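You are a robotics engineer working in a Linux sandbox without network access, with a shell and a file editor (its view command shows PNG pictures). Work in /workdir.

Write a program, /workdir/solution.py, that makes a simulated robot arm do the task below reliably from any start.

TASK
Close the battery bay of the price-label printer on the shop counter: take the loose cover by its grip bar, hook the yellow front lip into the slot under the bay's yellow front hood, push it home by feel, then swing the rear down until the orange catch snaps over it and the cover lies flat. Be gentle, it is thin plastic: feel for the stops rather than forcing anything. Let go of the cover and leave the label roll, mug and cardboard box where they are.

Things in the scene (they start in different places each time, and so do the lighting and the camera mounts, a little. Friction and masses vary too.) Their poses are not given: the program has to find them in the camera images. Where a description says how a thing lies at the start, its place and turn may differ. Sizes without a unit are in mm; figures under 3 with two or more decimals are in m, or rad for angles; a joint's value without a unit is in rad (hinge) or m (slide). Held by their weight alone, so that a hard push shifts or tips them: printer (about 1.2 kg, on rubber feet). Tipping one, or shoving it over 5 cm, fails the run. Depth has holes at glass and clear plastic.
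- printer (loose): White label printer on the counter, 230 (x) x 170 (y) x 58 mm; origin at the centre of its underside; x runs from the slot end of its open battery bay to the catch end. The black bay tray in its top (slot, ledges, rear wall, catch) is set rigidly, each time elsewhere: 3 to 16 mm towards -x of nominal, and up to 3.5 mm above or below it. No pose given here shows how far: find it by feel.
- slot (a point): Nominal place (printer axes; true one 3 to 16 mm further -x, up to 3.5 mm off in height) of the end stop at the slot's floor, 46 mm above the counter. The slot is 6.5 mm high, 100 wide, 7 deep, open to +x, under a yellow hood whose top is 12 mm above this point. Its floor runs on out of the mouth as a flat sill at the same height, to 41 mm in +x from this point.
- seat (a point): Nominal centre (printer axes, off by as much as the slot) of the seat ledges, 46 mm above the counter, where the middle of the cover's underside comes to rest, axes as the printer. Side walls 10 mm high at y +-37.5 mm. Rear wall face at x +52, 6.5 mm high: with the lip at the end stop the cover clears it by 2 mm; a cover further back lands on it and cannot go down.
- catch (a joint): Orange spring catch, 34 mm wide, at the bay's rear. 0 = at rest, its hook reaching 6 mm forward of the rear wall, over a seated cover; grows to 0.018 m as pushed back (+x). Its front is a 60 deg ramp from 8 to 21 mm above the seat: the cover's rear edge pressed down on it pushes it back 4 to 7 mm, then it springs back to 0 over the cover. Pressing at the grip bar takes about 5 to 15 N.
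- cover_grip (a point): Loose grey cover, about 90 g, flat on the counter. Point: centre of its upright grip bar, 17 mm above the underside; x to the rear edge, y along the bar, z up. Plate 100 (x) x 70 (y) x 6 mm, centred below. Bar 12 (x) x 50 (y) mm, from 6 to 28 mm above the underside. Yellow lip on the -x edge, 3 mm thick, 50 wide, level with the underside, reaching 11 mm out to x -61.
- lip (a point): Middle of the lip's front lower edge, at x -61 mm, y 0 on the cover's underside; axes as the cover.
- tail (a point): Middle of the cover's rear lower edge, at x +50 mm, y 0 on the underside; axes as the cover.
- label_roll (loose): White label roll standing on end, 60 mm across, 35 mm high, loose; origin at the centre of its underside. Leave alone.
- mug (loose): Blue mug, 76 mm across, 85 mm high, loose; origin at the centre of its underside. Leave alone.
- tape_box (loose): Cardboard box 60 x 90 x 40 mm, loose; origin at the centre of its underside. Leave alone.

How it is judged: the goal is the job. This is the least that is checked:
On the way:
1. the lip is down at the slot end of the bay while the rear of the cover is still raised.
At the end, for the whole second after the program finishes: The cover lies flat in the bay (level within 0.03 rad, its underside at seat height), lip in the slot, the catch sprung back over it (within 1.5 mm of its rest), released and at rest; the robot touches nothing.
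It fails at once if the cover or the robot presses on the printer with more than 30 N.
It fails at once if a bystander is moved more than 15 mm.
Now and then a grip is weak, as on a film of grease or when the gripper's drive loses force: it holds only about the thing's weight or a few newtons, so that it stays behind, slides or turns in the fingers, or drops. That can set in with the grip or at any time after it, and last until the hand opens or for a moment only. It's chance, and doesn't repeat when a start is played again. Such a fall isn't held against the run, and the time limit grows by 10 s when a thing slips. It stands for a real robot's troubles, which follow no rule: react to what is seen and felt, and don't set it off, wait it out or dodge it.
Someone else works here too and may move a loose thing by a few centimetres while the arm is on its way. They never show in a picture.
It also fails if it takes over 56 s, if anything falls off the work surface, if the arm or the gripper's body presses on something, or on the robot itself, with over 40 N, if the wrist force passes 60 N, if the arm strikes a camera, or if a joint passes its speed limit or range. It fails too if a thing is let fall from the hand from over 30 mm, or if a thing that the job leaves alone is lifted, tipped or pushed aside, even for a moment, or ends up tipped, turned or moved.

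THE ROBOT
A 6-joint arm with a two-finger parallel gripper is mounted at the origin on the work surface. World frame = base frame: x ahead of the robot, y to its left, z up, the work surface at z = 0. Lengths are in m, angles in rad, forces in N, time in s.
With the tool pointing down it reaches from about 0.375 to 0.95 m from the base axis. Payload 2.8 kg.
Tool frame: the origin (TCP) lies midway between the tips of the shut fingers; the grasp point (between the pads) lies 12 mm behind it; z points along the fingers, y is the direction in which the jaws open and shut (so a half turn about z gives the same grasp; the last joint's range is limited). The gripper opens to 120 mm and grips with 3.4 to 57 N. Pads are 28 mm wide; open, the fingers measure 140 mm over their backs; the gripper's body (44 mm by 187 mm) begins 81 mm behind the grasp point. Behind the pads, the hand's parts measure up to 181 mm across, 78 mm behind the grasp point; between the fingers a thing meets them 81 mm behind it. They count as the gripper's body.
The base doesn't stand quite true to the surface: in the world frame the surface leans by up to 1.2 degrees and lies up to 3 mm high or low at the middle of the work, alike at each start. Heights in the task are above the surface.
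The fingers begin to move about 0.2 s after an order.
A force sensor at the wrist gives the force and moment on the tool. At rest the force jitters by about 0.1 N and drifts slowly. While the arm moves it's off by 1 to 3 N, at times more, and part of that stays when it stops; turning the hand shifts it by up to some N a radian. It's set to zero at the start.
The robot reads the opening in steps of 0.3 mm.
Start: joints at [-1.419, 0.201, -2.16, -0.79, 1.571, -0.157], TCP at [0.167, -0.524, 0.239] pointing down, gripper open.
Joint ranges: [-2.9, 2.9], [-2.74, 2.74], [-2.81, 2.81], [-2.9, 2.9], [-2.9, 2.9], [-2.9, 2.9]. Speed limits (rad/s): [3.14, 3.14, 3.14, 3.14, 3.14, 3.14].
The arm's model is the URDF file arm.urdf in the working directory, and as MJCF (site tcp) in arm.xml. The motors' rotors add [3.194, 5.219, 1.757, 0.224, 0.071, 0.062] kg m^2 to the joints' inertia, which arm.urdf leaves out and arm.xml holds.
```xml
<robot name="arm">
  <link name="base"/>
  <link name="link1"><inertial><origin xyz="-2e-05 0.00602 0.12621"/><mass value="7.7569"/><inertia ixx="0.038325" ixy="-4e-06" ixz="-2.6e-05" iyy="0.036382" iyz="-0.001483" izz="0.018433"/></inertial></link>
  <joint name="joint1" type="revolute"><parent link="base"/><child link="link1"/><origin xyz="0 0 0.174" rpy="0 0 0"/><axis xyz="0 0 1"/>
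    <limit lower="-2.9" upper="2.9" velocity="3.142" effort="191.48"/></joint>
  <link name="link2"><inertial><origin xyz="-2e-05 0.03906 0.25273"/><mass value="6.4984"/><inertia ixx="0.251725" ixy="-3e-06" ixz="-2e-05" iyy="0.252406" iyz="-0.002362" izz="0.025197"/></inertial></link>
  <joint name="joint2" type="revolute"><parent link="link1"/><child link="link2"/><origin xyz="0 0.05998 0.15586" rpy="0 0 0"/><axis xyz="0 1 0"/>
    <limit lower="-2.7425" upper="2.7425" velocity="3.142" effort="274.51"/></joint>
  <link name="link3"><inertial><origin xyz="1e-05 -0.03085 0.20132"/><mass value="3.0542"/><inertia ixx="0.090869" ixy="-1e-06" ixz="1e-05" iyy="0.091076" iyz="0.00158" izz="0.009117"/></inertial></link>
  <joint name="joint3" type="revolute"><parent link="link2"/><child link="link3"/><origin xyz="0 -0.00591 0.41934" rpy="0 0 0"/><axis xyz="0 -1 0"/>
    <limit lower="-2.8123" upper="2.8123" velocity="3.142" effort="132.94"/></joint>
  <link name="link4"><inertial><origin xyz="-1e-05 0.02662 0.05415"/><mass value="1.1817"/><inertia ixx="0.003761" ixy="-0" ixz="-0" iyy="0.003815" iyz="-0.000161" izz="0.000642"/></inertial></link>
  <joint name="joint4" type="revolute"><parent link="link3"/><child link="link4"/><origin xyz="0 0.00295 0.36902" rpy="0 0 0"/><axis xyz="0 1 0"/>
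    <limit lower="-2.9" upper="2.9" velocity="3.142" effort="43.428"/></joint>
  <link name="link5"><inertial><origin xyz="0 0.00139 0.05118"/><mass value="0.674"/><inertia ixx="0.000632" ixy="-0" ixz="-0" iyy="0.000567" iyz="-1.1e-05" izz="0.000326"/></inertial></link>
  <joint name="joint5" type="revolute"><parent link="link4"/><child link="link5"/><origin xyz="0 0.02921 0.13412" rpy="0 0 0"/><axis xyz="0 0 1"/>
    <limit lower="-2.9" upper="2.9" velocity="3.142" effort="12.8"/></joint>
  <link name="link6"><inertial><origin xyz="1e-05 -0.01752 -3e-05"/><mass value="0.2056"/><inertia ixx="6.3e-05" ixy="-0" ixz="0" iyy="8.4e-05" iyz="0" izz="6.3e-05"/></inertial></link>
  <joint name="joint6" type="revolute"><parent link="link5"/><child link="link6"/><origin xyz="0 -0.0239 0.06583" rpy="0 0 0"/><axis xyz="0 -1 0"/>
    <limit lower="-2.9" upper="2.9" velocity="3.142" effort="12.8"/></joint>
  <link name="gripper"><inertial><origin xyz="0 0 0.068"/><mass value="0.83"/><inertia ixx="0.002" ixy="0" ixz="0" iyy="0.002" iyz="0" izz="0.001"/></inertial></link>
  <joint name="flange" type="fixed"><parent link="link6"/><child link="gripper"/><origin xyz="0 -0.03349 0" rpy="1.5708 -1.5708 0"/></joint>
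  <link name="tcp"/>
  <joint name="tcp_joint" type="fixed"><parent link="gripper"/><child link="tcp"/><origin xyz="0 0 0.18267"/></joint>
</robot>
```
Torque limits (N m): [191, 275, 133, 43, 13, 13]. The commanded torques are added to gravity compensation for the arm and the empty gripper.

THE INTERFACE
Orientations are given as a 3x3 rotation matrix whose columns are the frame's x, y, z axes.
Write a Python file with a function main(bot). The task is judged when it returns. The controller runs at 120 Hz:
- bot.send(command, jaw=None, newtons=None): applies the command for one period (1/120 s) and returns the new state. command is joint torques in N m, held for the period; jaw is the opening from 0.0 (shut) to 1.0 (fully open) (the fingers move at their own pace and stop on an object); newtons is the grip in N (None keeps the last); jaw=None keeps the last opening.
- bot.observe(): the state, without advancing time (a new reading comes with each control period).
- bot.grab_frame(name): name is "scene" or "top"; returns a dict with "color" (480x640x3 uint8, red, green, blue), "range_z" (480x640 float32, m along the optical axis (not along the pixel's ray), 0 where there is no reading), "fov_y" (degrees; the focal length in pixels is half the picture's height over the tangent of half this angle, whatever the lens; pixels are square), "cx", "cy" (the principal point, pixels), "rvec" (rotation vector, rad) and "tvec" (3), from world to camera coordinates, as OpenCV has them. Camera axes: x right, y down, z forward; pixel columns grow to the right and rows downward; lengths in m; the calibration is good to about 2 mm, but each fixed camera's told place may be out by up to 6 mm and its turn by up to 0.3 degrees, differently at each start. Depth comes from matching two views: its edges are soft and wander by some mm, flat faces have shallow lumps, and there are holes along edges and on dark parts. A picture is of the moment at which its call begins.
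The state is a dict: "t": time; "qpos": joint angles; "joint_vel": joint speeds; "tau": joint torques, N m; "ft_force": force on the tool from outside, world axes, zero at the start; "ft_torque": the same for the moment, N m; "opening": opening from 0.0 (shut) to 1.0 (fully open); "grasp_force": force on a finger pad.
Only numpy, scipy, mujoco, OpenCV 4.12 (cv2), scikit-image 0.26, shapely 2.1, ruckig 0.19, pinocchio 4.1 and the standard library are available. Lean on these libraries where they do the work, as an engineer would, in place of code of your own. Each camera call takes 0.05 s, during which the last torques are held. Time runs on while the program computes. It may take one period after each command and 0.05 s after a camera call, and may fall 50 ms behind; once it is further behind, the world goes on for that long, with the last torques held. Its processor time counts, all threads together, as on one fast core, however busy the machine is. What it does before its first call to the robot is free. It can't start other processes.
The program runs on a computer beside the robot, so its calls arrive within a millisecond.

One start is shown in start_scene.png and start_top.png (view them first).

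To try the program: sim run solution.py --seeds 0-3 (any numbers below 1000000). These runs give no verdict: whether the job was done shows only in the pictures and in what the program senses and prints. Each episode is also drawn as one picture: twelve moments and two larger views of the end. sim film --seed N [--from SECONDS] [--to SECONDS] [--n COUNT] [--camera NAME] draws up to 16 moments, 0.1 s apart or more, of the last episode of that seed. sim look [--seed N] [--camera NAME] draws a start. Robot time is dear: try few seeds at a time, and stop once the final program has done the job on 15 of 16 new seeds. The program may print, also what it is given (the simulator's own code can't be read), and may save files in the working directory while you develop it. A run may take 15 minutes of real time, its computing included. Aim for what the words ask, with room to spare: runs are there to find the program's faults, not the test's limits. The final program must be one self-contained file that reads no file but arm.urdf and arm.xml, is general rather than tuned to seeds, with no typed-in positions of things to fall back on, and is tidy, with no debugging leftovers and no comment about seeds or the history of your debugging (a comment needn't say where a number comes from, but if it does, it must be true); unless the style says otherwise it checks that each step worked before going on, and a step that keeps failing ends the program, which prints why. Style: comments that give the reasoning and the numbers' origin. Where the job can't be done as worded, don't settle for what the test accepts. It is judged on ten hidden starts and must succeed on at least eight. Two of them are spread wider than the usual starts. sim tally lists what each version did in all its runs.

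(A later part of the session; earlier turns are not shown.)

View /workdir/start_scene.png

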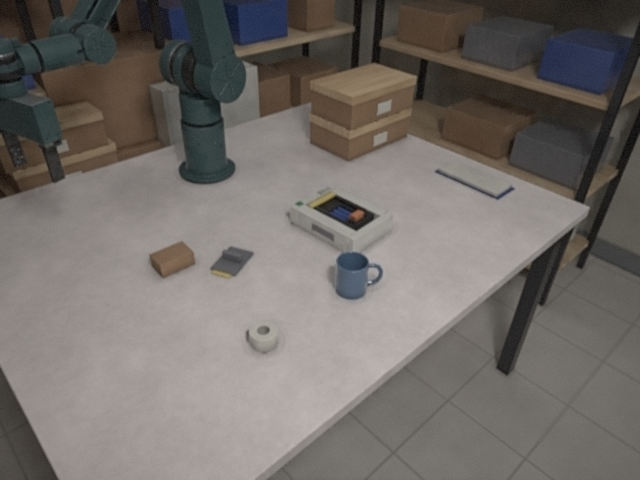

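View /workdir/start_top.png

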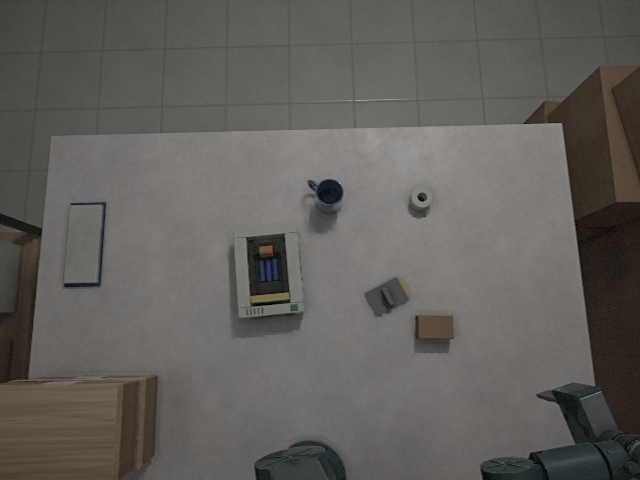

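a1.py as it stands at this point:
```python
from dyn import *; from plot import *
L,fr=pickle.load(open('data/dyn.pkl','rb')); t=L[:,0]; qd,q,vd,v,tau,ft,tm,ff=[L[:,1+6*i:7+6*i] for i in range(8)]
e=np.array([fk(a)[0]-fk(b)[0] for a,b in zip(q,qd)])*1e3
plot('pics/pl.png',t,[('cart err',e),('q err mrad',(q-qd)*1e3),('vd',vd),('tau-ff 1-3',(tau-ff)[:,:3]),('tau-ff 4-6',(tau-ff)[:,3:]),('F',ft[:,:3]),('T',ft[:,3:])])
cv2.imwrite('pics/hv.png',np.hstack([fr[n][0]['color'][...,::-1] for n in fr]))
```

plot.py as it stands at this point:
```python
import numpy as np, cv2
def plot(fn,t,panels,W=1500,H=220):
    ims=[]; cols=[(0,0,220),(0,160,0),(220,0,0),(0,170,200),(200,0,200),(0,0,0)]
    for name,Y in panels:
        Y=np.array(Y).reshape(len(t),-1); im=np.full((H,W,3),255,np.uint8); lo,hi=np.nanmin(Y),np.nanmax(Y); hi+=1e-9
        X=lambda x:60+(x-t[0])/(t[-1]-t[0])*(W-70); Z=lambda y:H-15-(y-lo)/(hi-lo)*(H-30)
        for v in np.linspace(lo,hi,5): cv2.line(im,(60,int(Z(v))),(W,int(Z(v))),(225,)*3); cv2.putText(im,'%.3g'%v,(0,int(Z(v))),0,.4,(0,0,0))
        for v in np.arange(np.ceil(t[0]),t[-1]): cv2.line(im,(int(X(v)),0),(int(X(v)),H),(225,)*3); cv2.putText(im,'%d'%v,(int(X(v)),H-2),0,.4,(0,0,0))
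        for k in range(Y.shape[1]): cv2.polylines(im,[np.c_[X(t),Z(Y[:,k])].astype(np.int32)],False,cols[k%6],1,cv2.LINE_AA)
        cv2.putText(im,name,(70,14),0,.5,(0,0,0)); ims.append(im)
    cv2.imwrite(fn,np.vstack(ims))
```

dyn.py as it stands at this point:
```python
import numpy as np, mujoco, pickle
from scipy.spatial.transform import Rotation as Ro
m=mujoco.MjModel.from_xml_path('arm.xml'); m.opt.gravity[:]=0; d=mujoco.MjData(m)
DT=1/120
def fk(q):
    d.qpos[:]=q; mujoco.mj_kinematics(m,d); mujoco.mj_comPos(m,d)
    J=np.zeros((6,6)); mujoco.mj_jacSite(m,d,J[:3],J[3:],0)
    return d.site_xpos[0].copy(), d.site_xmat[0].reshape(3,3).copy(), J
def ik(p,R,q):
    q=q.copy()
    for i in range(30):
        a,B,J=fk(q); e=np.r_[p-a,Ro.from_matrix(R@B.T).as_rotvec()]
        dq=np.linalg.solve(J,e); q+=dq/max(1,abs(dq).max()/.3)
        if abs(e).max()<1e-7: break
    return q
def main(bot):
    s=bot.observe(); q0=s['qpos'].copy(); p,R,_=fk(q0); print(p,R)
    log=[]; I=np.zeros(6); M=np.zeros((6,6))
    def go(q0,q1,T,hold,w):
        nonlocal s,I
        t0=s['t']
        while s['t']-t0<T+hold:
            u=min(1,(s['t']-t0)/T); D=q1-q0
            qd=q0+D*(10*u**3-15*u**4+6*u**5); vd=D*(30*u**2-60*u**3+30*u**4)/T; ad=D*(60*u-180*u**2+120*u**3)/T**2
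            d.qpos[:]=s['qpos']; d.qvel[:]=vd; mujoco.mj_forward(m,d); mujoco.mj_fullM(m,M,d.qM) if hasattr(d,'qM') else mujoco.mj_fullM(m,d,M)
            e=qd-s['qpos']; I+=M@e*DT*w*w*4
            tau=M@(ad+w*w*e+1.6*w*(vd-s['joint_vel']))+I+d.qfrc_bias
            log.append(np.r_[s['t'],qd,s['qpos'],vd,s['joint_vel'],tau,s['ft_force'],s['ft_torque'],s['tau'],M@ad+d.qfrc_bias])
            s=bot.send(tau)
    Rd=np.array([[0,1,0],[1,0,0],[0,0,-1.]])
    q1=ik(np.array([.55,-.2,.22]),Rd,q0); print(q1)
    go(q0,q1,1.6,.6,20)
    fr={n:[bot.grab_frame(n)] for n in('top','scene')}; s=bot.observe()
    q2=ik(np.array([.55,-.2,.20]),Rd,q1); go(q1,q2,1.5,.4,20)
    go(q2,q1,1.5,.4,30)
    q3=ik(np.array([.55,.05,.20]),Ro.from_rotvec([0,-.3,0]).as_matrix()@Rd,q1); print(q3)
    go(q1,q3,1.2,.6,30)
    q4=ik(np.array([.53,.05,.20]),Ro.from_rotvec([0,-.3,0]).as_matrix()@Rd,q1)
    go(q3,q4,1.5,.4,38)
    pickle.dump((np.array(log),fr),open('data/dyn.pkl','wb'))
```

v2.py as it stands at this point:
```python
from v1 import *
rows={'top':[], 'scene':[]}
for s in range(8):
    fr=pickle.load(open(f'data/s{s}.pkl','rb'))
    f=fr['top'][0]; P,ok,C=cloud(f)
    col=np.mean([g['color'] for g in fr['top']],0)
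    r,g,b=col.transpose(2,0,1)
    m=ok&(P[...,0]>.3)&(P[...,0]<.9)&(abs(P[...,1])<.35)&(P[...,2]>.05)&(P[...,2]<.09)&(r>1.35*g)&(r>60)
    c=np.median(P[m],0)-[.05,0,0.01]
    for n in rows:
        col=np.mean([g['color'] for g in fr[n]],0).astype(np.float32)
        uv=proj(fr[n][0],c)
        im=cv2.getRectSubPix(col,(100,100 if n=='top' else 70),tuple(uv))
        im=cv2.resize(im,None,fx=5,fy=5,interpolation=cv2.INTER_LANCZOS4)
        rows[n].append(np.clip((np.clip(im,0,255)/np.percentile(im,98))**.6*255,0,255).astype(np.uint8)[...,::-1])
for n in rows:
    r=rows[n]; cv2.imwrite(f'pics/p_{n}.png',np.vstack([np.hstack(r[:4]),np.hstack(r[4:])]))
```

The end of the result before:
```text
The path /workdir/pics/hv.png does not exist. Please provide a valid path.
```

```bash
cd /workdir; sed -i "s/mujoco.mj_fullM(m,M,d.qM) if hasattr(d,'qM') else //" dyn.py; sim run dyn.py --seeds 0; python a1.py
```

View /workdir/pics/pl.png

View /workdir/pics/hv.png

```text
seed 0: ran (11.12 s)
  peaks (forces smoothed over 0.04 s; joint_speed as a share of its limit): {'wrist_N': 1.7, 'joint_speed': 0.72}
  printed:
    [ 0.16655185 -0.5194993   0.23238461] [[ 0.30402387 -0.95266192 -0.00218049]
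     [-0.95255168 -0.30402231  0.01468779]
     [-0.01465541 -0.00238841 -0.99988975]]
    [-0.49665211  0.30723689 -2.08235551 -0.8187993   1.57079808 -2.06745211]
    [-0.07600215  0.38840211 -2.41049089 -1.52728513  1.59323703 -1.64341975]
seed 0 drawn, picture: /workdir/pics/film_10_0.png
1 run
```

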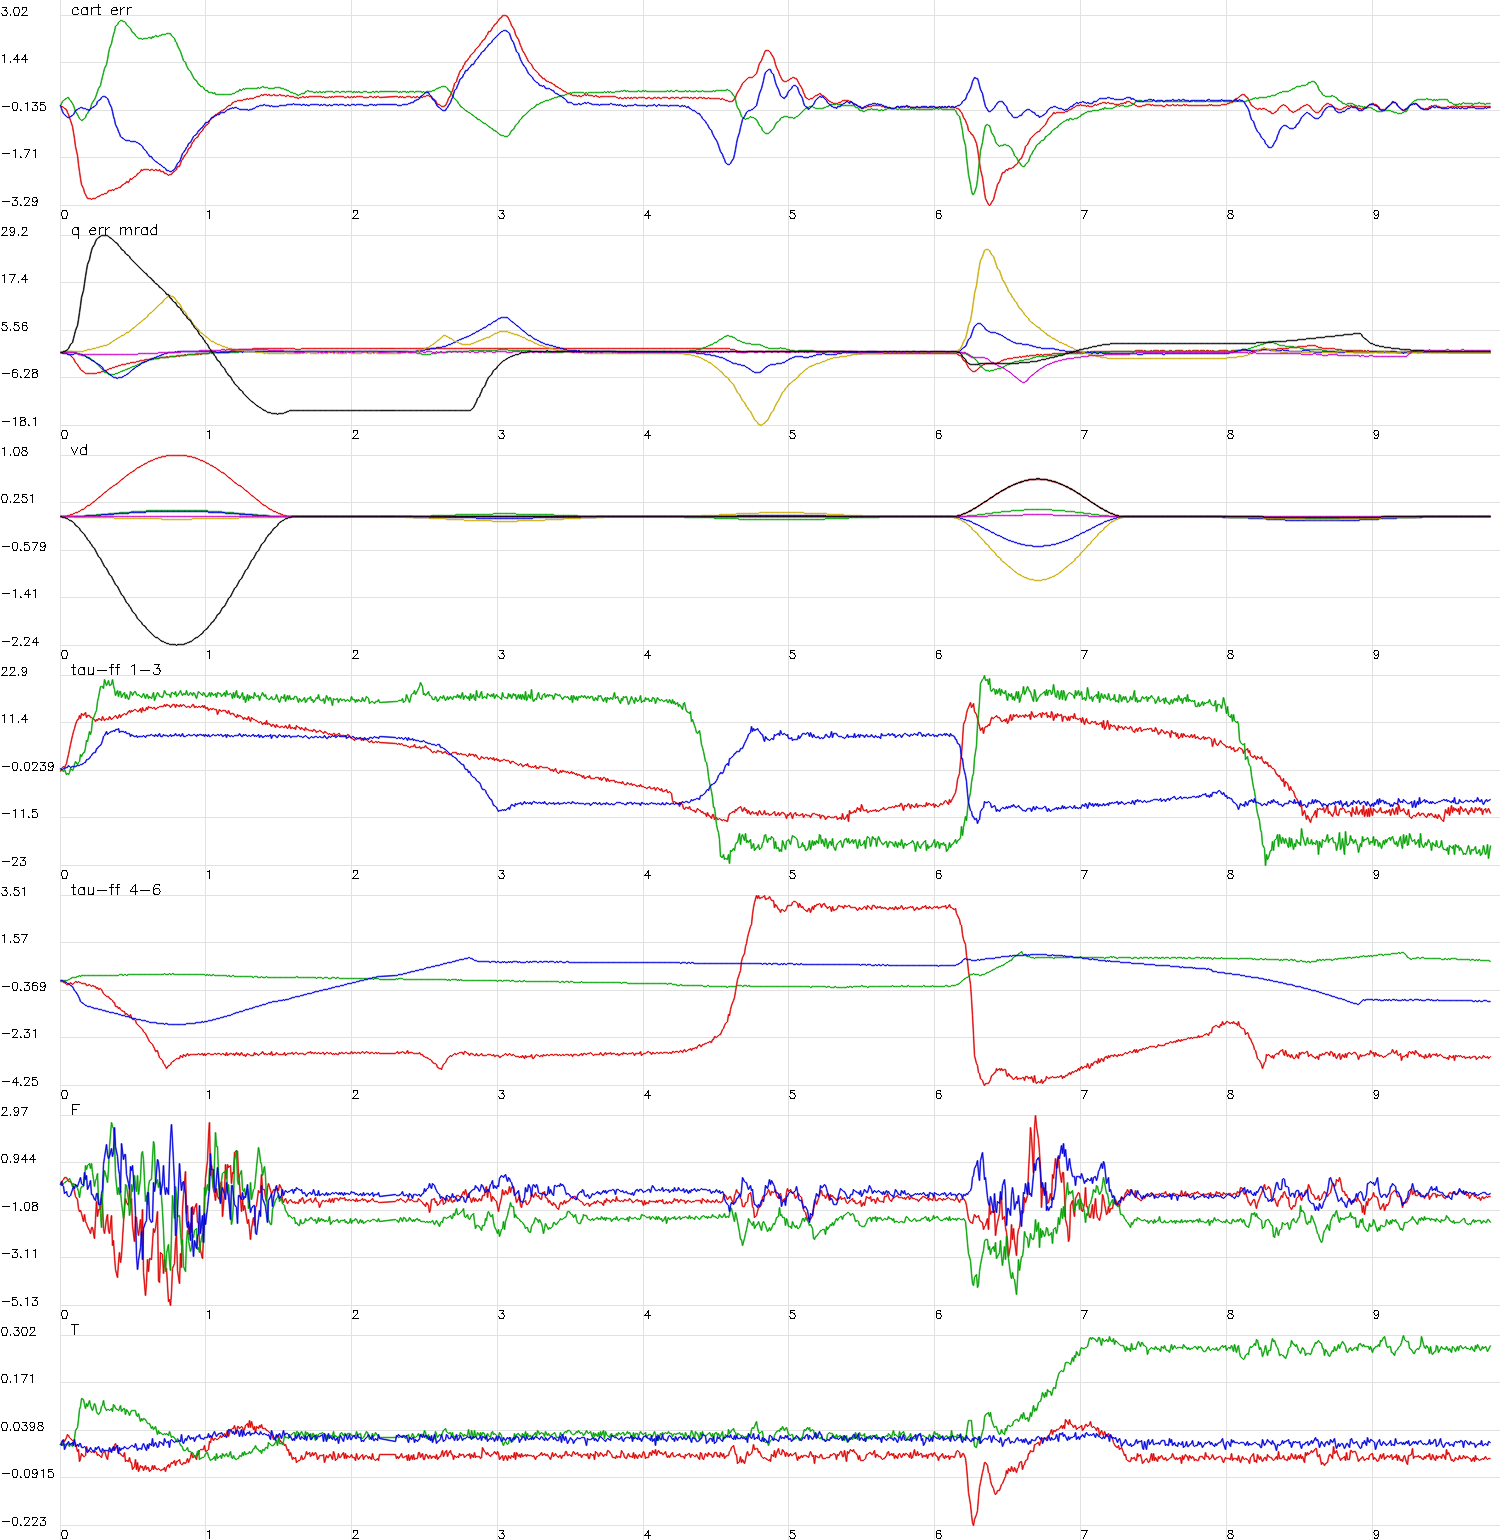

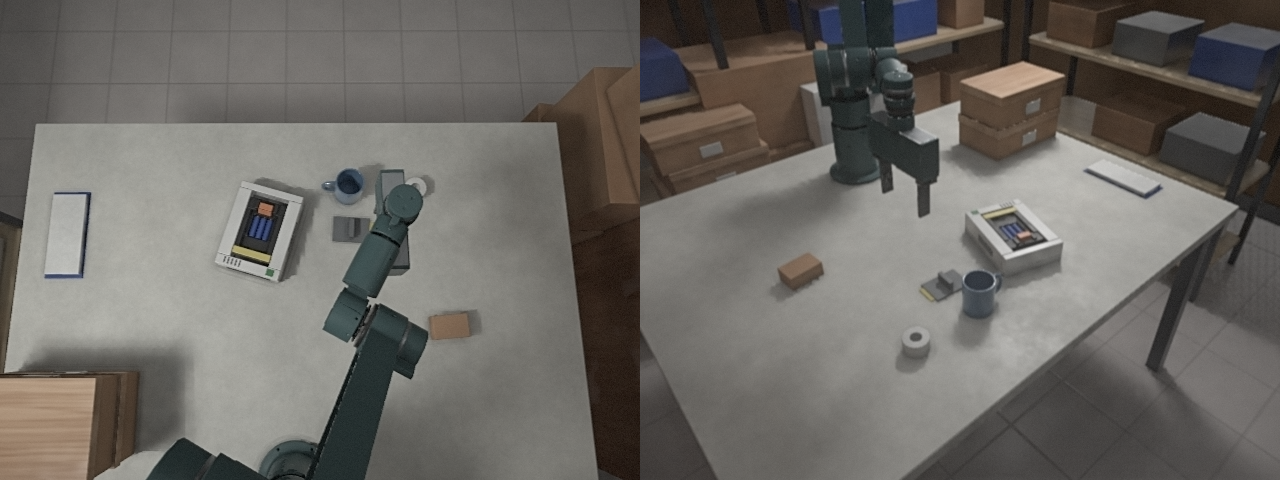

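```bash
cd /workdir; cat > a2.py <<'E'
from dyn import *; from plot import *
L,fr=pickle.load(open('data/dyn.pkl','rb')); t=L[:,0]; qd,q,vd,v,tau,ft,tm,ff=[L[:,1+6*i:7+6*i] for i in range(8)]
m.opt.gravity[2]=-9.81
g=[]
for a in q:
    d.qpos[:]=a; d.qvel[:]=0; mujoco.mj_forward(m,d); g.append(d.qfrc_bias.copy())
g=np.array(g); dq=np.gradient(q,t,axis=0)
print(fk(np.array([-1.419, 0.201, -2.16, -0.79, 1.571, -0.157]))[0], g[0], tm[0], np.diff(t).max())
k=(t>4)&(t<6.5)
P=[]
for j in (1,2,3):
    P+= [('v,dq,vd j%d'%(j+1),np.c_[v[k,j],dq[k,j],vd[k,j]]),('cmd, tm-g',np.c_[tau[k,j],(tm-g)[k,j]])]
P+=[('tm-g',(tm-g-tau)[k])]
plot('pics/pl.png',t[k],P)
print(q[230:250,5]*1e3, v[230:250].std(0), q[230:250].std(0))
for j in range(6):
    k=abs(v[:,j])>.015
    if k.sum()>20: print(j,np.linalg.lstsq(np.c_[np.sign(v[k,j]),v[k,j],np.ones(k.sum())],(tau-ff)[k,j],rcond=None)[0])
E
python a2.py
```

View /workdir/pics/pl.png

```text
[ 0.16744226 -0.52400746  0.23846943] [ 0.00000000e+00 -2.36208466e+01  1.53489925e+01 -3.86751136e+00
  7.53658312e-05 -1.81096501e-07] [-3.39394716e-01 -2.30062021e+01  1.50586988e+01 -3.60447515e+00
 -1.41491041e-02  7.47115065e-03] 0.10829999999999984
[-2081.98429447 -2081.9505754  -2081.97398184 -2081.97664191
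 -2081.97986779 -2081.95900363 -2081.96785976 -2081.97416651
 -2081.95186723 -2082.00602243 -2081.99954285 -2081.96321951
 -2081.98936049 -2081.9689686  -2081.97788566 -2081.97502174
 -2082.00141589 -2081.96075161 -2081.99087696 -2081.9711354 ] [0.00188079 0.00157355 0.00209437 0.00211062 0.00135138 0.00190702] [1.41499173e-05 1.08697280e-05 1.74782486e-05 1.68976896e-05
 1.32970308e-05 1.52481501e-05]
0 [10.03593208  4.02480675  0.81419754]
1 [17.7517752   2.44901302  0.17663775]
2 [8.13264453 2.56230086 0.04166709]
3 [ 3.00342067e+00  9.42820504e-01 -2.84036788e-03]
4 [ 0.48491624 -0.07653779  0.48491624]
5 [ 0.79210199  0.42853536 -0.00934443]
```

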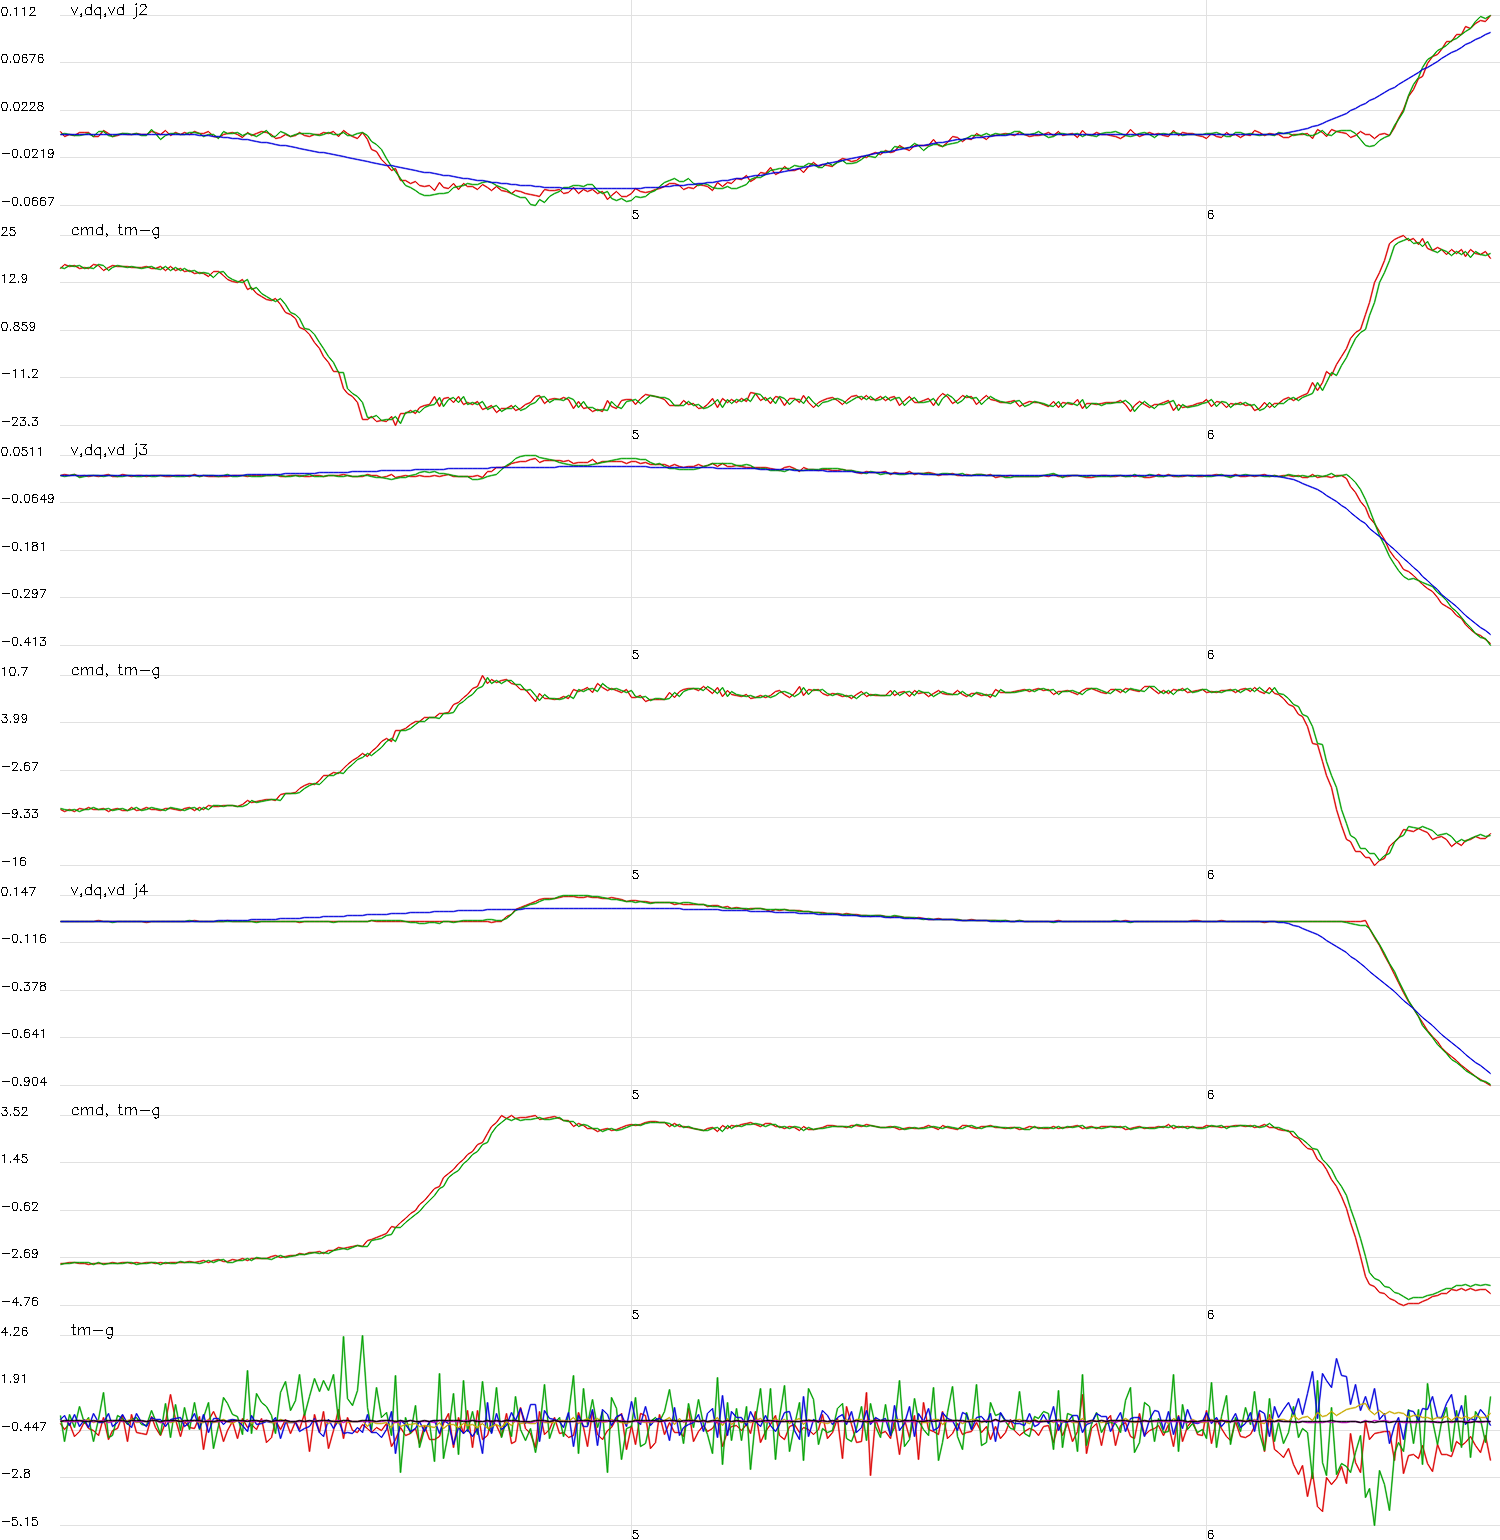

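```bash
cd /workdir; cat > vis.py <<'E'
import itertools

import cv2
import mujoco
import numpy as np
from scipy import ndimage, optimize, special
from scipy.spatial.transform import Rotation

MM = 1e-3
DEG = np.pi / 180
DT = 1 / 120

# ---- Sizes from the task text. Cover frame: centre of its underside. Bay frame: centre of the seat.
PLATE_X, PLATE_Y, PLATE_TOP = 50 * MM, 35 * MM, 6 * MM      # half length, half width, thickness
BAR_X, BAR_Y, BAR_TOP = 6 * MM, 25 * MM, 28 * MM
LIP_X, LIP_Y, LIP_TOP = -61 * MM, 25 * MM, 3 * MM           # LIP_X is also the end stop in the bay frame
SEAT_HEIGHT, PRINTER_TOP = 46 * MM, 58 * MM
HOOD_MOUTH, HOOD_TOP = -54 * MM, 12 * MM
WALL_Y = 37.5 * MM
CATCH_Y, CATCH_TOP = 17 * MM, 21 * MM
# ---- Sizes the task does not give, measured in the top camera's pictures.
HOOD_CENTRE = -63 * MM
CATCH_CENTRE, CATCH_REAR = 61 * MM, 76 * MM
OPENING_Y = 50 * MM                                         # half width of the hole in the white case


class Failed(Exception):
    """A step did not give the result it was checked for."""


def pose(x=0.0, y=0.0, z=0.0, yaw=0.0, lift=0.0, roll=0.0):
    """4x4 pose. `lift` raises the +x end (the cover's rear), `roll` raises the +y side."""
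    T = np.eye(4)
    T[:3, :3] = Rotation.from_euler("ZYX", [yaw, -lift, roll]).as_matrix()
    T[:3, 3] = x, y, z
    return T


def yaw_of(T):
    return np.arctan2(T[1, 0], T[0, 0])


def tilt_of(T):
    return np.arccos(min(1.0, T[2, 2]))


def apply(T, points):
    return np.asarray(points) @ T[:3, :3].T + T[:3, 3]


def upright(normal):
    """The smallest rotation that takes +z to `normal`."""
    return Rotation.align_vectors([normal], [[0, 0, 1]])[0].as_matrix()


# ======================================================================================== vision

class View:
    """An averaged picture from one camera, with the geometry to project into it and out of it."""

    def __init__(self, frames, camera=None):
        f = frames[0]
        self.focal = 240 / np.tan(f["fov_y"] * DEG / 2)
        self.centre = np.array([f["cx"], f["cy"]])
        if camera is None:
            told = np.eye(4)
            told[:3, :3], told[:3, 3] = Rotation.from_rotvec(np.array(f["rvec"])).as_matrix(), f["tvec"]
            camera = np.linalg.inv(told)
        self.camera = camera
        self.inverse = np.linalg.inv(camera)
        self.colour = sum(g["color"].astype(np.float32) for g in frames) / len(frames) + 4
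        count = sum((g["range_z"] > 0).astype(np.float32) for g in frames)
        self.valid = count > 0
        self.depth = sum(g["range_z"] for g in frames) / np.maximum(count, 1)
        # Log ratios of the colours depend little on how bright the light is. Most of either picture
        # is neutral grey, so taking off the median takes off the light's tint.
        r, g, b = cv2.split(cv2.log(self.colour))
        self.channel = {"dark": -(r + g + b) / 3, "yellow": g - b, "orange": r - g}
        for name in ("yellow", "orange"):
            self.channel[name] -= np.median(self.channel[name][160:400:4, 120:520:4])

    def rays(self, u, v):
        rays = np.stack([(u - self.centre[0]) / self.focal, (v - self.centre[1]) / self.focal, np.ones(u.shape)], -1)
        return rays @ self.camera[:3, :3].T

    def points(self, v, u):
        """3D points of the given pixels, from depth."""
        return self.camera[:3, 3] + self.rays(u, v) * self.depth[v, u, None]

    def points_at_height(self, v, u, z):
        """3D points of pixels known to lie at height z: much finer than depth."""
        rays = self.rays(u, v)
        return self.camera[:3, 3] + rays * (z - self.camera[2, 3]) / rays[..., 2:]

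    def sample(self, name, points):
        c = apply(self.inverse, points)
        uv = c[..., :2] / c[..., 2:] * self.focal + self.centre
        return ndimage.map_coordinates(self.channel[name], [uv[..., 1], uv[..., 0]], order=1, mode="nearest")

    def counter_plane(self):
        """Upward normal and a point of the counter, by a trimmed fit over the arm's work area."""
        v, u = np.nonzero(self.valid[::3, ::3])
        p = self.points(3 * v, 3 * u)
        p = p[in_work_area(p) & (abs(p[:, 2]) < 0.03)]
        for _ in range(5):
            A = np.c_[p[:, :2], np.ones(len(p))]
            c = np.linalg.lstsq(A, p[:, 2], rcond=None)[0]
            off = p[:, 2] - A @ c
            p = p[abs(off) < 2.5 * off.std()]
        normal = np.array([-c[0], -c[1], 1])
        return normal / np.linalg.norm(normal), p.mean(0)


def in_work_area(p):
    """Ahead of the robot and within its reach (0.375 to 0.95 m, with a rim for the things' size)."""
    radius = np.hypot(p[..., 0], p[..., 1])
    return (radius > 0.27) & (radius < 1.0) & (p[..., 0] > 0.15)


def calibrate(views):
    """Counter frame (z = 0 on the counter) in the world, and each camera's pose in that frame.

    The told camera poses are out by up to 6 mm and 0.3 deg. Both cameras see the same counter, so each
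    is turned and raised until its counter matches the mean of the two. That leaves a sideways shift.
    """
    planes = {name: view.counter_plane() for name, view in views.items()}
    counter = np.eye(4)
    counter[:3, :3] = upright(sum(n for n, _ in planes.values()))
    counter[2, 3] = np.mean([p @ counter[:3, 2] for _, p in planes.values()]) / counter[2, 2]
    cameras = {}
    for name, (normal, point) in planes.items():
        told = views[name].camera
        camera = np.linalg.inv(counter) @ told
        camera[:3, :3] = upright(normal).T @ told[:3, :3]
        camera[2, 3] = normal @ (told[:3, 3] - point)
        cameras[name] = camera
    return counter, cameras


def edge(channel, start, end, inward, contrast):
    """A straight model edge: `channel` is about `contrast` higher on its `inward` side."""
    line = np.linspace(start, end, int(np.linalg.norm(np.subtract(end, start)) / (4 * MM)) + 1)
    step = 2.5 * MM * np.array([*inward, 0])                # about one pixel to each side
    return channel, np.stack([line + step, line - step]), contrast


def edge_score(view, edges, poses):
    """Mean agreement (-1 to 1) of the edges with the picture, for each pose. It saturates, so that a
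    hidden stretch or one stray strong edge counts for little."""
    poses = np.asarray(poses).reshape(-1, 4, 4)
    total = []
    for channel, sides, contrast in edges:
        points = sides[None] @ poses[:, None, :3, :3].swapaxes(-1, -2) + poses[:, None, None, :3, 3]
        value = view.sample(channel, points)
        total.append(np.tanh((value[:, 0] - value[:, 1]) / contrast))
    return np.concatenate(total, 1).mean(1)


def align(view, edges, guess, reach, free=("x", "y", "yaw")):
    """Fit model edges to the picture: a grid of shifts up to `reach`, then a polish of the `free`
    coordinates. Returns the pose and its score."""
    steps = np.arange(-reach, reach + MM, 2 * MM)
    shifts = np.tile(np.eye(4), (len(steps) ** 2, 1, 1))
    shifts[:, :2, 3] = list(itertools.product(steps, steps))
    grid = guess @ shifts
    start = grid[np.argmax(edge_score(view, edges, grid))]
    unit = [MM if name in "xyz" else DEG for name in free]

    def moved(values):
        return start @ pose(**dict(zip(free, values * unit)))

    fit = optimize.minimize(lambda values: -edge_score(view, edges, moved(values))[0], np.zeros(len(free)),
                            method="Nelder-Mead",
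                            options=dict(initial_simplex=1.5 * np.eye(len(free) + 1, len(free), -1),
                                         xatol=0.05, fatol=1e-3))
    return moved(fit.x), -fit.fun


def cover_edges(view, cover):
    """Outline of the cover against a lighter ground. Its edges are as dark as its top, so the outline
    runs along the underside where an edge faces the camera and along the top elsewhere."""
    eye = apply(np.linalg.inv(cover), view.camera[:3, 3])
    x, y = PLATE_X, PLATE_Y

    def level(facing):
        return 0.0 if facing else PLATE_TOP

    edges = [edge("dark", (-x, s * y, level(s * eye[1] > y)), (x, s * y, level(s * eye[1] > y)), (0, -s), 0.4)
             for s in (-1, 1)]
    edges.append(edge("dark", (x, -y, level(eye[0] > x)), (x, y, level(eye[0] > x)), (-1, 0), 0.4))
    edges.append(edge("yellow", (LIP_X, -LIP_Y, LIP_TOP / 2), (LIP_X, LIP_Y, LIP_TOP / 2), (1, 0), 0.3))
    edges.append(edge("dark", (-x, -LIP_Y, PLATE_TOP / 2), (-x, LIP_Y, PLATE_TOP / 2), (1, 0), 0.4))
    return edges


def bay_edges(view, bay):
    """The hood's mouth and the white case's long edge on the camera's side. The far edge is no use:
    the case's inner wall shows there, down to a tray of unknown height."""
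    side = np.sign(apply(np.linalg.inv(bay), view.camera[:3, 3])[1])
    rim = PRINTER_TOP - SEAT_HEIGHT
    return [edge("dark", (-45 * MM, side * OPENING_Y, rim), (75 * MM, side * OPENING_Y, rim), (0, -side), 1.0),
            edge("dark", (HOOD_MOUTH, -40 * MM, HOOD_TOP), (HOOD_MOUTH, 40 * MM, HOOD_TOP), (1, 0), 1.0),
            edge("yellow", (HOOD_MOUTH, -40 * MM, HOOD_TOP), (HOOD_MOUTH, 40 * MM, HOOD_TOP), (-1, 0), 0.4)]


def patches(view, mask, z):
    """Patches of a colour mask that lie in the work area near height z, each as an array of xy points."""
    v, u = np.nonzero(mask & view.valid)
    p = view.points(v, u)
    keep = in_work_area(p) & (abs(p[:, 2] - z) < 18 * MM)
    v, u = v[keep], u[keep]
    image = np.zeros(mask.shape, np.uint8)
    image[v, u] = 1
    labels = cv2.connectedComponents(image)[1][v, u]
    xy = view.points_at_height(v, u, z)[:, :2]
    return [xy[labels == k] for k in np.nonzero(np.bincount(labels) >= 20)[0]]


def find_bay(view):
    """The bay's pose, from a yellow hood and an orange catch at the right distance from each other."""
    yellow, orange = view.channel["yellow"], view.channel["orange"]
    hoods = patches(view, (yellow > 0.2) & (orange < 0.6 * yellow), SEAT_HEIGHT + HOOD_TOP)
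    catches = patches(view, orange > 0.22, SEAT_HEIGHT + CATCH_TOP)
    fits = []
    for hood, catch in itertools.product(hoods, catches):
        axis = catch.mean(0) - hood.mean(0)
        if abs(np.linalg.norm(axis) - (CATCH_CENTRE - HOOD_CENTRE)) < 15 * MM:
            guess = pose(*hood.mean(0), SEAT_HEIGHT, np.arctan2(axis[1], axis[0])) @ pose(-HOOD_CENTRE)
            fits.append(align(view, bay_edges(view, guess), guess, 6 * MM))
    bay, score = max(fits, key=lambda fit: fit[1], default=(None, 0))
    print('   bay score', round(score, 2), len(fits))  # DEBUG
    if score < 0.3:
        raise Failed("the printer's bay is not to be seen")
    return bay


def bar_misfit(p, x, y, yaw):
    """Fit 'any plane with the grip bar standing on it' to the depth points inside the plate's outline.
    Returns the misfit as a share of a bare plane's (0 is perfect, 1 no better) and the plane."""
    d = p[:, :2] - (x, y)
    u, v = d @ (np.cos(yaw), np.sin(yaw)), d @ (-np.sin(yaw), np.cos(yaw))
    inside = (abs(u) < PLATE_X - 12 * MM) & (abs(v) < PLATE_Y - 7 * MM)     # clear of depth's soft edges
    if inside.sum() < 200:
        return np.inf, None
    u, v = u[inside], v[inside]

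    def soft_box(s, half):
        return special.ndtr((s + half) / (4 * MM)) - special.ndtr((s - half) / (4 * MM))

    z = p[inside, 2]
    bar = (BAR_TOP - PLATE_TOP) * soft_box(u, BAR_X) * soft_box(v, BAR_Y)
    planes, misfits = np.linalg.lstsq(np.c_[np.ones(len(u)), u, v], np.c_[z - bar, z], rcond=None)[:2]
    return misfits[0] / misfits[1], planes[:, 0]


def find_cover(view, heading=None):
    """The cover's pose in the top view, wherever it lies: it is the one flat patch with a 22 mm ridge.
    `heading` is its last known yaw, which tells front from rear if the lip is hidden."""
    v, u = np.indices(view.depth.shape)
    cloud = view.points(v, u).astype(np.float32)
    usable = view.valid & in_work_area(cloud) & (abs(cloud[..., 2] - 0.055) < 0.075)

    def smooth(sigma):
        weight = cv2.GaussianBlur(usable.astype(np.float32), (0, 0), sigma)
        return cv2.GaussianBlur(cloud[..., 2] * usable, (0, 0), sigma) / np.maximum(weight, 1e-3)

    cloud[..., 2] = np.where(usable, smooth(0.7), 0)
    ridge = np.where(usable, smooth(3) - smooth(8), 0)
    peaks = (ridge == cv2.dilate(ridge, np.ones((9, 9)))) & (ridge > 2 * MM)
    candidates = []
    for pv, pu in zip(*np.nonzero(peaks)):
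        window = np.s_[max(pv - 28, 0):pv + 29, max(pu - 28, 0):pu + 29]
        p = cloud[window][usable[window]].astype(float)
        x, y = cloud[pv, pu, :2]
        misfit, yaw = min((bar_misfit(p, x, y, a)[0], a) for a in np.arange(0, 180, 15) * DEG)
        candidates.append((misfit, p, np.array([x, y, yaw])))
    fits = []
    for _, p, start in sorted(candidates, key=lambda c: c[0])[:3]:
        simplex = start + np.eye(4, 3, -1) * (4 * MM, 4 * MM, 6 * DEG)
        fit = optimize.minimize(lambda w: bar_misfit(p, *w)[0], start, method="Nelder-Mead",
                                options=dict(initial_simplex=simplex, xatol=2e-3, fatol=5e-3, maxfev=80))
        fits.append((fit.fun, fit.x, bar_misfit(p, *fit.x)[1]))
    print('   cover misfits', len(candidates), np.round([f[0] for f in fits], 2))  # DEBUG
    misfit, place, plane = min(fits, key=lambda fit: fit[0], default=(np.inf, None, None))
    if misfit > 0.55:
        raise Failed("no cover lying bar up is to be seen")
    cover = pose(*place[:2], plane[0], place[2], np.arctan(plane[1]), np.arctan(plane[2])) @ pose(z=-PLATE_TOP)
    print('   raw', np.round(cover[:3,3]/MM,1), np.round(np.r_[place[2],plane[1:]]/DEG,1))  # DEBUG
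    flat = cover[2, 3] < 6 * MM and tilt_of(cover) < 7 * DEG
    if flat:
        cover = pose(*cover[:2, 3], 0, place[2])
    ends = [cover, cover @ pose(yaw=np.pi)]
    if flat:
        fits = [align(view, cover_edges(view, end), end, 8 * MM) for end in ends]
        print('   ends', [round(f[1],2) for f in fits])  # DEBUG
        return max(fits, key=lambda fit: fit[1])[0]
    if heading is not None:
        return max(ends, key=lambda end: np.cos(yaw_of(end) - heading))
    lip = np.linspace((LIP_X + 5 * MM, -LIP_Y, LIP_TOP), (LIP_X + 5 * MM, LIP_Y, LIP_TOP), 10)
    return max(ends, key=lambda end: view.sample("yellow", apply(end, lip)).mean())
E
cat > v3.py <<'E'
from vis import *; import pickle,time
cv2.setNumThreads(1)
f=lambda T: np.round(np.r_[T[:3,3]/MM,yaw_of(T)/DEG],1)
orth=[]
for s in range(8):
    fr=pickle.load(open(f'data/s{s}.pkl','rb')); t0=time.process_time()
    counter,cams=calibrate({n:View(fr[n][:2]) for n in fr}); V={n:View(fr[n][:2],cams[n]) for n in fr}
    t1=time.process_time()
    B={n:find_bay(V[n]) for n in V}; t2=time.process_time()
    C=find_cover(V['top']); t3=time.process_time()
    Cs,sc=align(V['scene'],cover_edges(V['scene'],C),C,20*MM); t4=time.process_time()
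    print(s,'n',counter[:3,2].round(4),round(counter[2,3],4),'bay',f(B['top']),f(B['scene'])-f(B['top']),'cover',f(C),f(Cs)-f(C),round(sc,2),np.round(np.diff([t0,t1,t2,t3,t4]),2))
    x,y=np.meshgrid(np.arange(-130,130,.5),np.arange(-100,100,.5))
    P=apply(B['top'],np.stack([x,y,x*0+12],-1)*MM)
    orth.append([V['top'].sample(c,P) for c in('dark','yellow','orange')])
o=np.mean(orth,0); np.set_printoptions(linewidth=200,precision=2,suppress=True)
print('y prof dark',np.c_[np.arange(-100,100,.5),o[0][:,200:380].mean(1)][np.r_[88:114:2,288:314:2]].T)
print('x prof yellow',np.c_[np.arange(-130,130,.5),o[1][140:260].mean(0)][100:170:4].T)
print('x prof orange',np.c_[np.arange(-130,130,.5),o[2][180:220].mean(0)][340:430:4].T)
cv2.imwrite('pics/o.png',cv2.resize(np.vstack([cv2.normalize(a,None,0,255,cv2.NORM_MINMAX) for a in (-o[0],o[1])]).astype(np.uint8),None,fx=1.5,fy=1.5))
E
OMP_NUM_THREADS=1 python v3.py
```

```text
   bay score 0.65 1
   bay score 0 0
Traceback (most recent call last):
  File "/workdir/v3.py", line 9, in <module>
    B={n:find_bay(V[n]) for n in V}; t2=time.process_time()
         ~~~~~~~~^^^^^^
  File "/workdir/vis.py", line 233, in find_bay
    raise Failed("the printer's bay is not to be seen")
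vis.Failed: the printer's bay is not to be seen
```

```bash
cd /workdir; cat > v4.py <<'E'
from vis import *; import pickle,time
R=[]
for s in range(8):
    fr=pickle.load(open(f'data/s{s}.pkl','rb'))
    counter,cams=calibrate({n:View(fr[n][:2]) for n in fr}); V={n:View(fr[n][:2],cams[n]) for n in fr}
    B=find_bay(V['top'])
    for n in V:
        o=[]
        for nm,p in (('hood',(-63,0,12)),('catch',(62,0,21)),('white',(0,-68,12)),('tray',(-35,0,0))):
            P=apply(B,np.array([p])*MM); o.append((nm,[round(float(V[n].sample(c,P)[0]),2) for c in('dark','yellow','orange')]))
        print(s,n,o)
E
python v4.py | grep -v score
```

```text
0 top [('hood', [-4.93, 0.32, 0.04]), ('catch', [-4.67, 0.21, 0.35]), ('white', [-5.09, -0.02, -0.0]), ('tray', [-3.99, -0.03, -0.0])]
0 scene [('hood', [-4.85, 0.16, 0.02]), ('catch', [-4.8, 0.07, 0.2]), ('white', [-5.23, -0.02, -0.0]), ('tray', [-4.7, -0.05, -0.01])]
1 top [('hood', [-4.96, 0.35, 0.03]), ('catch', [-4.66, 0.21, 0.36]), ('white', [-5.01, 0.03, -0.02]), ('tray', [-4.0, -0.0, -0.0])]
1 scene [('hood', [-5.15, 0.27, 0.02]), ('catch', [-4.9, 0.1, 0.23]), ('white', [-5.17, 0.02, -0.02]), ('tray', [-4.49, -0.01, -0.0])]
2 top [('hood', [-4.79, 0.31, 0.08]), ('catch', [-4.67, 0.19, 0.32]), ('white', [-4.97, 0.0, -0.0]), ('tray', [-3.98, 0.0, -0.0])]
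2 scene [('hood', [-4.2, 0.41, 0.1]), ('catch', [-4.22, 0.29, 0.41]), ('white', [-5.12, 0.0, -0.0]), ('tray', [-3.88, -0.17, -0.03])]
3 top [('hood', [-4.77, 0.29, 0.1]), ('catch', [-4.63, 0.17, 0.35]), ('white', [-4.98, 0.0, -0.01]), ('tray', [-3.99, -0.03, -0.0])]
3 scene [('hood', [-4.94, 0.27, 0.1]), ('catch', [-4.84, 0.19, 0.36]), ('white', [-5.22, 0.0, -0.01]), ('tray', [-4.05, -0.06, -0.0])]
4 top [('hood', [-4.68, 0.32, 0.06]), ('catch', [-4.41, 0.18, 0.35]), ('white', [-4.86, 0.0, -0.02]), ('tray', [-3.82, -0.01, -0.03])]
4 scene [('hood', [-4.83, 0.25, 0.05]), ('catch', [-4.59, 0.13, 0.29]), ('white', [-4.99, 0.01, -0.02]), ('tray', [-4.14, -0.0, -0.01])]
5 top [('hood', [-4.76, 0.31, 0.09]), ('catch', [-4.51, 0.18, 0.38]), ('white', [-4.92, -0.02, -0.0]), ('tray', [-3.88, -0.02, -0.01])]
5 scene [('hood', [-5.06, 0.22, 0.07]), ('catch', [-4.92, 0.08, 0.28]), ('white', [-5.18, -0.01, -0.0]), ('tray', [-4.36, -0.02, 0.0])]
6 top [('hood', [-4.87, 0.31, 0.07]), ('catch', [-4.67, 0.19, 0.3]), ('white', [-4.95, 0.0, 0.0]), ('tray', [-4.14, 0.0, 0.0])]
6 scene [('hood', [-5.08, 0.28, 0.06]), ('catch', [-4.93, 0.17, 0.29]), ('white', [-5.23, 0.01, 0.0]), ('tray', [-4.37, 0.0, 0.0])]
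7 top [('hood', [-4.81, 0.32, 0.06]), ('catch', [-4.66, 0.16, 0.31]), ('white', [-4.97, -0.02, 0.0]), ('tray', [-3.89, -0.03, -0.01])]
7 scene [('hood', [-4.94, 0.27, 0.06]), ('catch', [-4.78, 0.14, 0.29]), ('white', [-5.12, -0.02, -0.0]), ('tray', [-4.12, 0.01, 0.01])]
```

```bash
cd /workdir; sed -i 's/yellow > 0.2)/yellow > 0.15)/; s/orange > 0.22/orange > 0.16/' vis.py
sed -i "s/    B={n:find_bay(V\[n\]) for n in V}; /    B={'top':find_bay(V['top'])}; B['scene'],sb=align(V['scene'],bay_edges(V['scene'],B['top']),B['top'],24*MM); print('   scene bay',round(sb,2)); /" v3.py; OMP_NUM_THREADS=1 python v3.py
```

View /workdir/pics/o.png

```text
   bay score 0.65 1
   scene bay 0.31
   cover misfits 56 [0.06 0.37 0.49]
   raw [ 630.2 -150.4    0.7] [84.   0.7 -4.4]
   ends [np.float64(0.67), np.float64(0.62)]
0 n [-0.0059 -0.0161  0.9999] 0.0005 bay [621.5  95.   46.  -16.7] [-5.  -3.2  0.  -0.2] cover [ 633.8 -148.6    0.    86.2] [-2.4 -3.3  0.  -0.7] 0.4 [0.05 0.02 0.16 0.01]
   bay score 0.65 1
   scene bay 0.29
   cover misfits 53 [0.06 0.44 0.49]
   raw [ 4.823e+02 -3.057e+02  3.000e-01] [126.4  -1.2   1. ]
   ends [np.float64(0.66), np.float64(0.62)]
1 n [-0.0071 -0.0161  0.9998] -0.0051 bay [557.6 104.6  46.   18.1] [ 9.1 -7.2  0.  -0.7] cover [ 480.1 -304.7    0.   127.1] [ 6.6 -9.5  0.   0.2] 0.64 [0.03 0.02 0.13 0.01]
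   bay score 0.62 1
   scene bay 0.39
   cover misfits 55 [0.04 0.38 0.51]
   raw [ 510.2 -360.9   -0.9] [39.6  0.2  1.6]
   ends [np.float64(0.63), np.float64(0.68)]
2 n [-0.009  -0.0155  0.9998] -0.002 bay [474.8 216.9  46.  -14.1] [0.3 4.8 0.  0.1] cover [ 509.5 -358.8    0.  -140.6] [-4.4  1.7  0.   0.5] 0.62 [0.03 0.02 0.15 0.01]
   bay score 0.6 1
   scene bay 0.39
   cover misfits 50 [0.07 0.49 0.53]
   raw [ 5.698e+02 -3.663e+02 -4.000e-01] [31.8  0.8 -0.6]
   ends [np.float64(0.54), np.float64(0.5)]
3 n [-0.0088 -0.0107  0.9999] -0.0044 bay [496.3  13.7  46.    4.4] [4.8 4.3 0.  0. ] cover [ 567.7 -366.9    0.    41.8] [-2.5  1.3  0.  -0.2] 0.51 [0.03 0.02 0.14 0.01]
   bay score 0.63 1
   scene bay 0.34
   cover misfits 54 [0.05 0.46 0.45]
   raw [ 529.6 -215.5    0. ] [164.6   0.5   2.2]
   ends [np.float64(0.64), np.float64(0.6)]
4 n [-0.0059 -0.0136  0.9999] -0.0023 bay [607.3  91.3  46.  -14.6] [ 2.1 -0.4  0.   0.4] cover [ 528.8 -215.7    0.   161.1] [ 0.4 -1.9  0.   0. ] 0.58 [0.03 0.02 0.15 0.01]
   bay score 0.64 1
   scene bay 0.36
   cover misfits 50 [0.07 0.34 0.49]
   raw [ 586.  -177.5    1.1] [51.3  1.3  2.1]
   ends [np.float64(0.64), np.float64(0.68)]
5 n [-0.0063 -0.0122  0.9999] -0.0039 bay [622.7  56.7  46.   -7.1] [ 7.9 -1.   0.   1. ] cover [ 583.3 -180.1    0.  -134. ] [ 3.1 -1.2  0.   1.6] 0.57 [0.02 0.02 0.15 0.01]
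   bay score 0.53 1
   scene bay 0.36
   cover misfits 49 [0.09 0.45 0.45]
   raw [ 545.8 -279.7    1. ] [121.4  -2.6  -3.7]
   ends [np.float64(0.53), np.float64(0.57)]
6 n [-0.0097 -0.0132  0.9999] -0.0039 bay [659.1 117.   46.   -3.3] [1.6 1.2 0.  0.5] cover [ 544.5 -279.5    0.   -59.1] [-0.5 -2.2  0.   0.8] 0.54 [0.03 0.02 0.14 0.01]
   bay score 0.62 1
   scene bay 0.36
   cover misfits 52 [0.07 0.07 0.34]
   raw [ 5.485e+02 -1.560e+02 -5.000e-01] [9.8 0.4 2.8]
   ends [np.float64(0.72), np.float64(0.66)]
7 n [-0.0089 -0.0137  0.9999] -0.0025 bay [560.7 127.7  46.   -8.8] [9.7 5.3 0.  0. ] cover [ 546.9 -156.     0.     7. ] [ 3.8  3.5  0.  -2. ] 0.42 [0.03 0.02 0.17 0.01]
y prof dark [[-56.   -55.   -54.   -53.   -52.   -51.   -50.   -49.   -48.   -47.   -46.   -45.   -44.    44.    45.    46.    47.    48.    49.    50.    51.    52.    53.    54.    55.    56.  ]
 [ -5.01  -5.01  -5.01  -4.97  -4.89  -4.71  -4.38  -4.    -3.75  -3.69  -3.75  -3.82  -3.87  -3.96  -3.94  -3.91  -3.88  -3.85  -3.85  -3.93  -4.11  -4.35  -4.59  -4.78  -4.93  -5.01]]
x prof yellow [[-80.   -78.   -76.   -74.   -72.   -70.   -68.   -66.   -64.   -62.   -60.   -58.   -56.   -54.   -52.   -50.   -48.   -46.  ]
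 [  0.18   0.26   0.29   0.25   0.26   0.31   0.34   0.35   0.33   0.3    0.26   0.26   0.54   0.6    0.27   0.1    0.04   0.01]]
x prof orange [[40.   42.   44.   46.   48.   50.   52.   54.   56.   58.   60.   62.   64.   66.   68.   70.   72.   74.   76.   78.   80.   82.   84.  ]
 [ 0.35  0.33  0.29  0.32  0.36  0.38  0.37  0.39  0.38  0.35  0.35  0.35  0.33  0.31  0.28  0.26  0.33  0.39  0.28  0.13  0.05  0.01  0.  ]]
```

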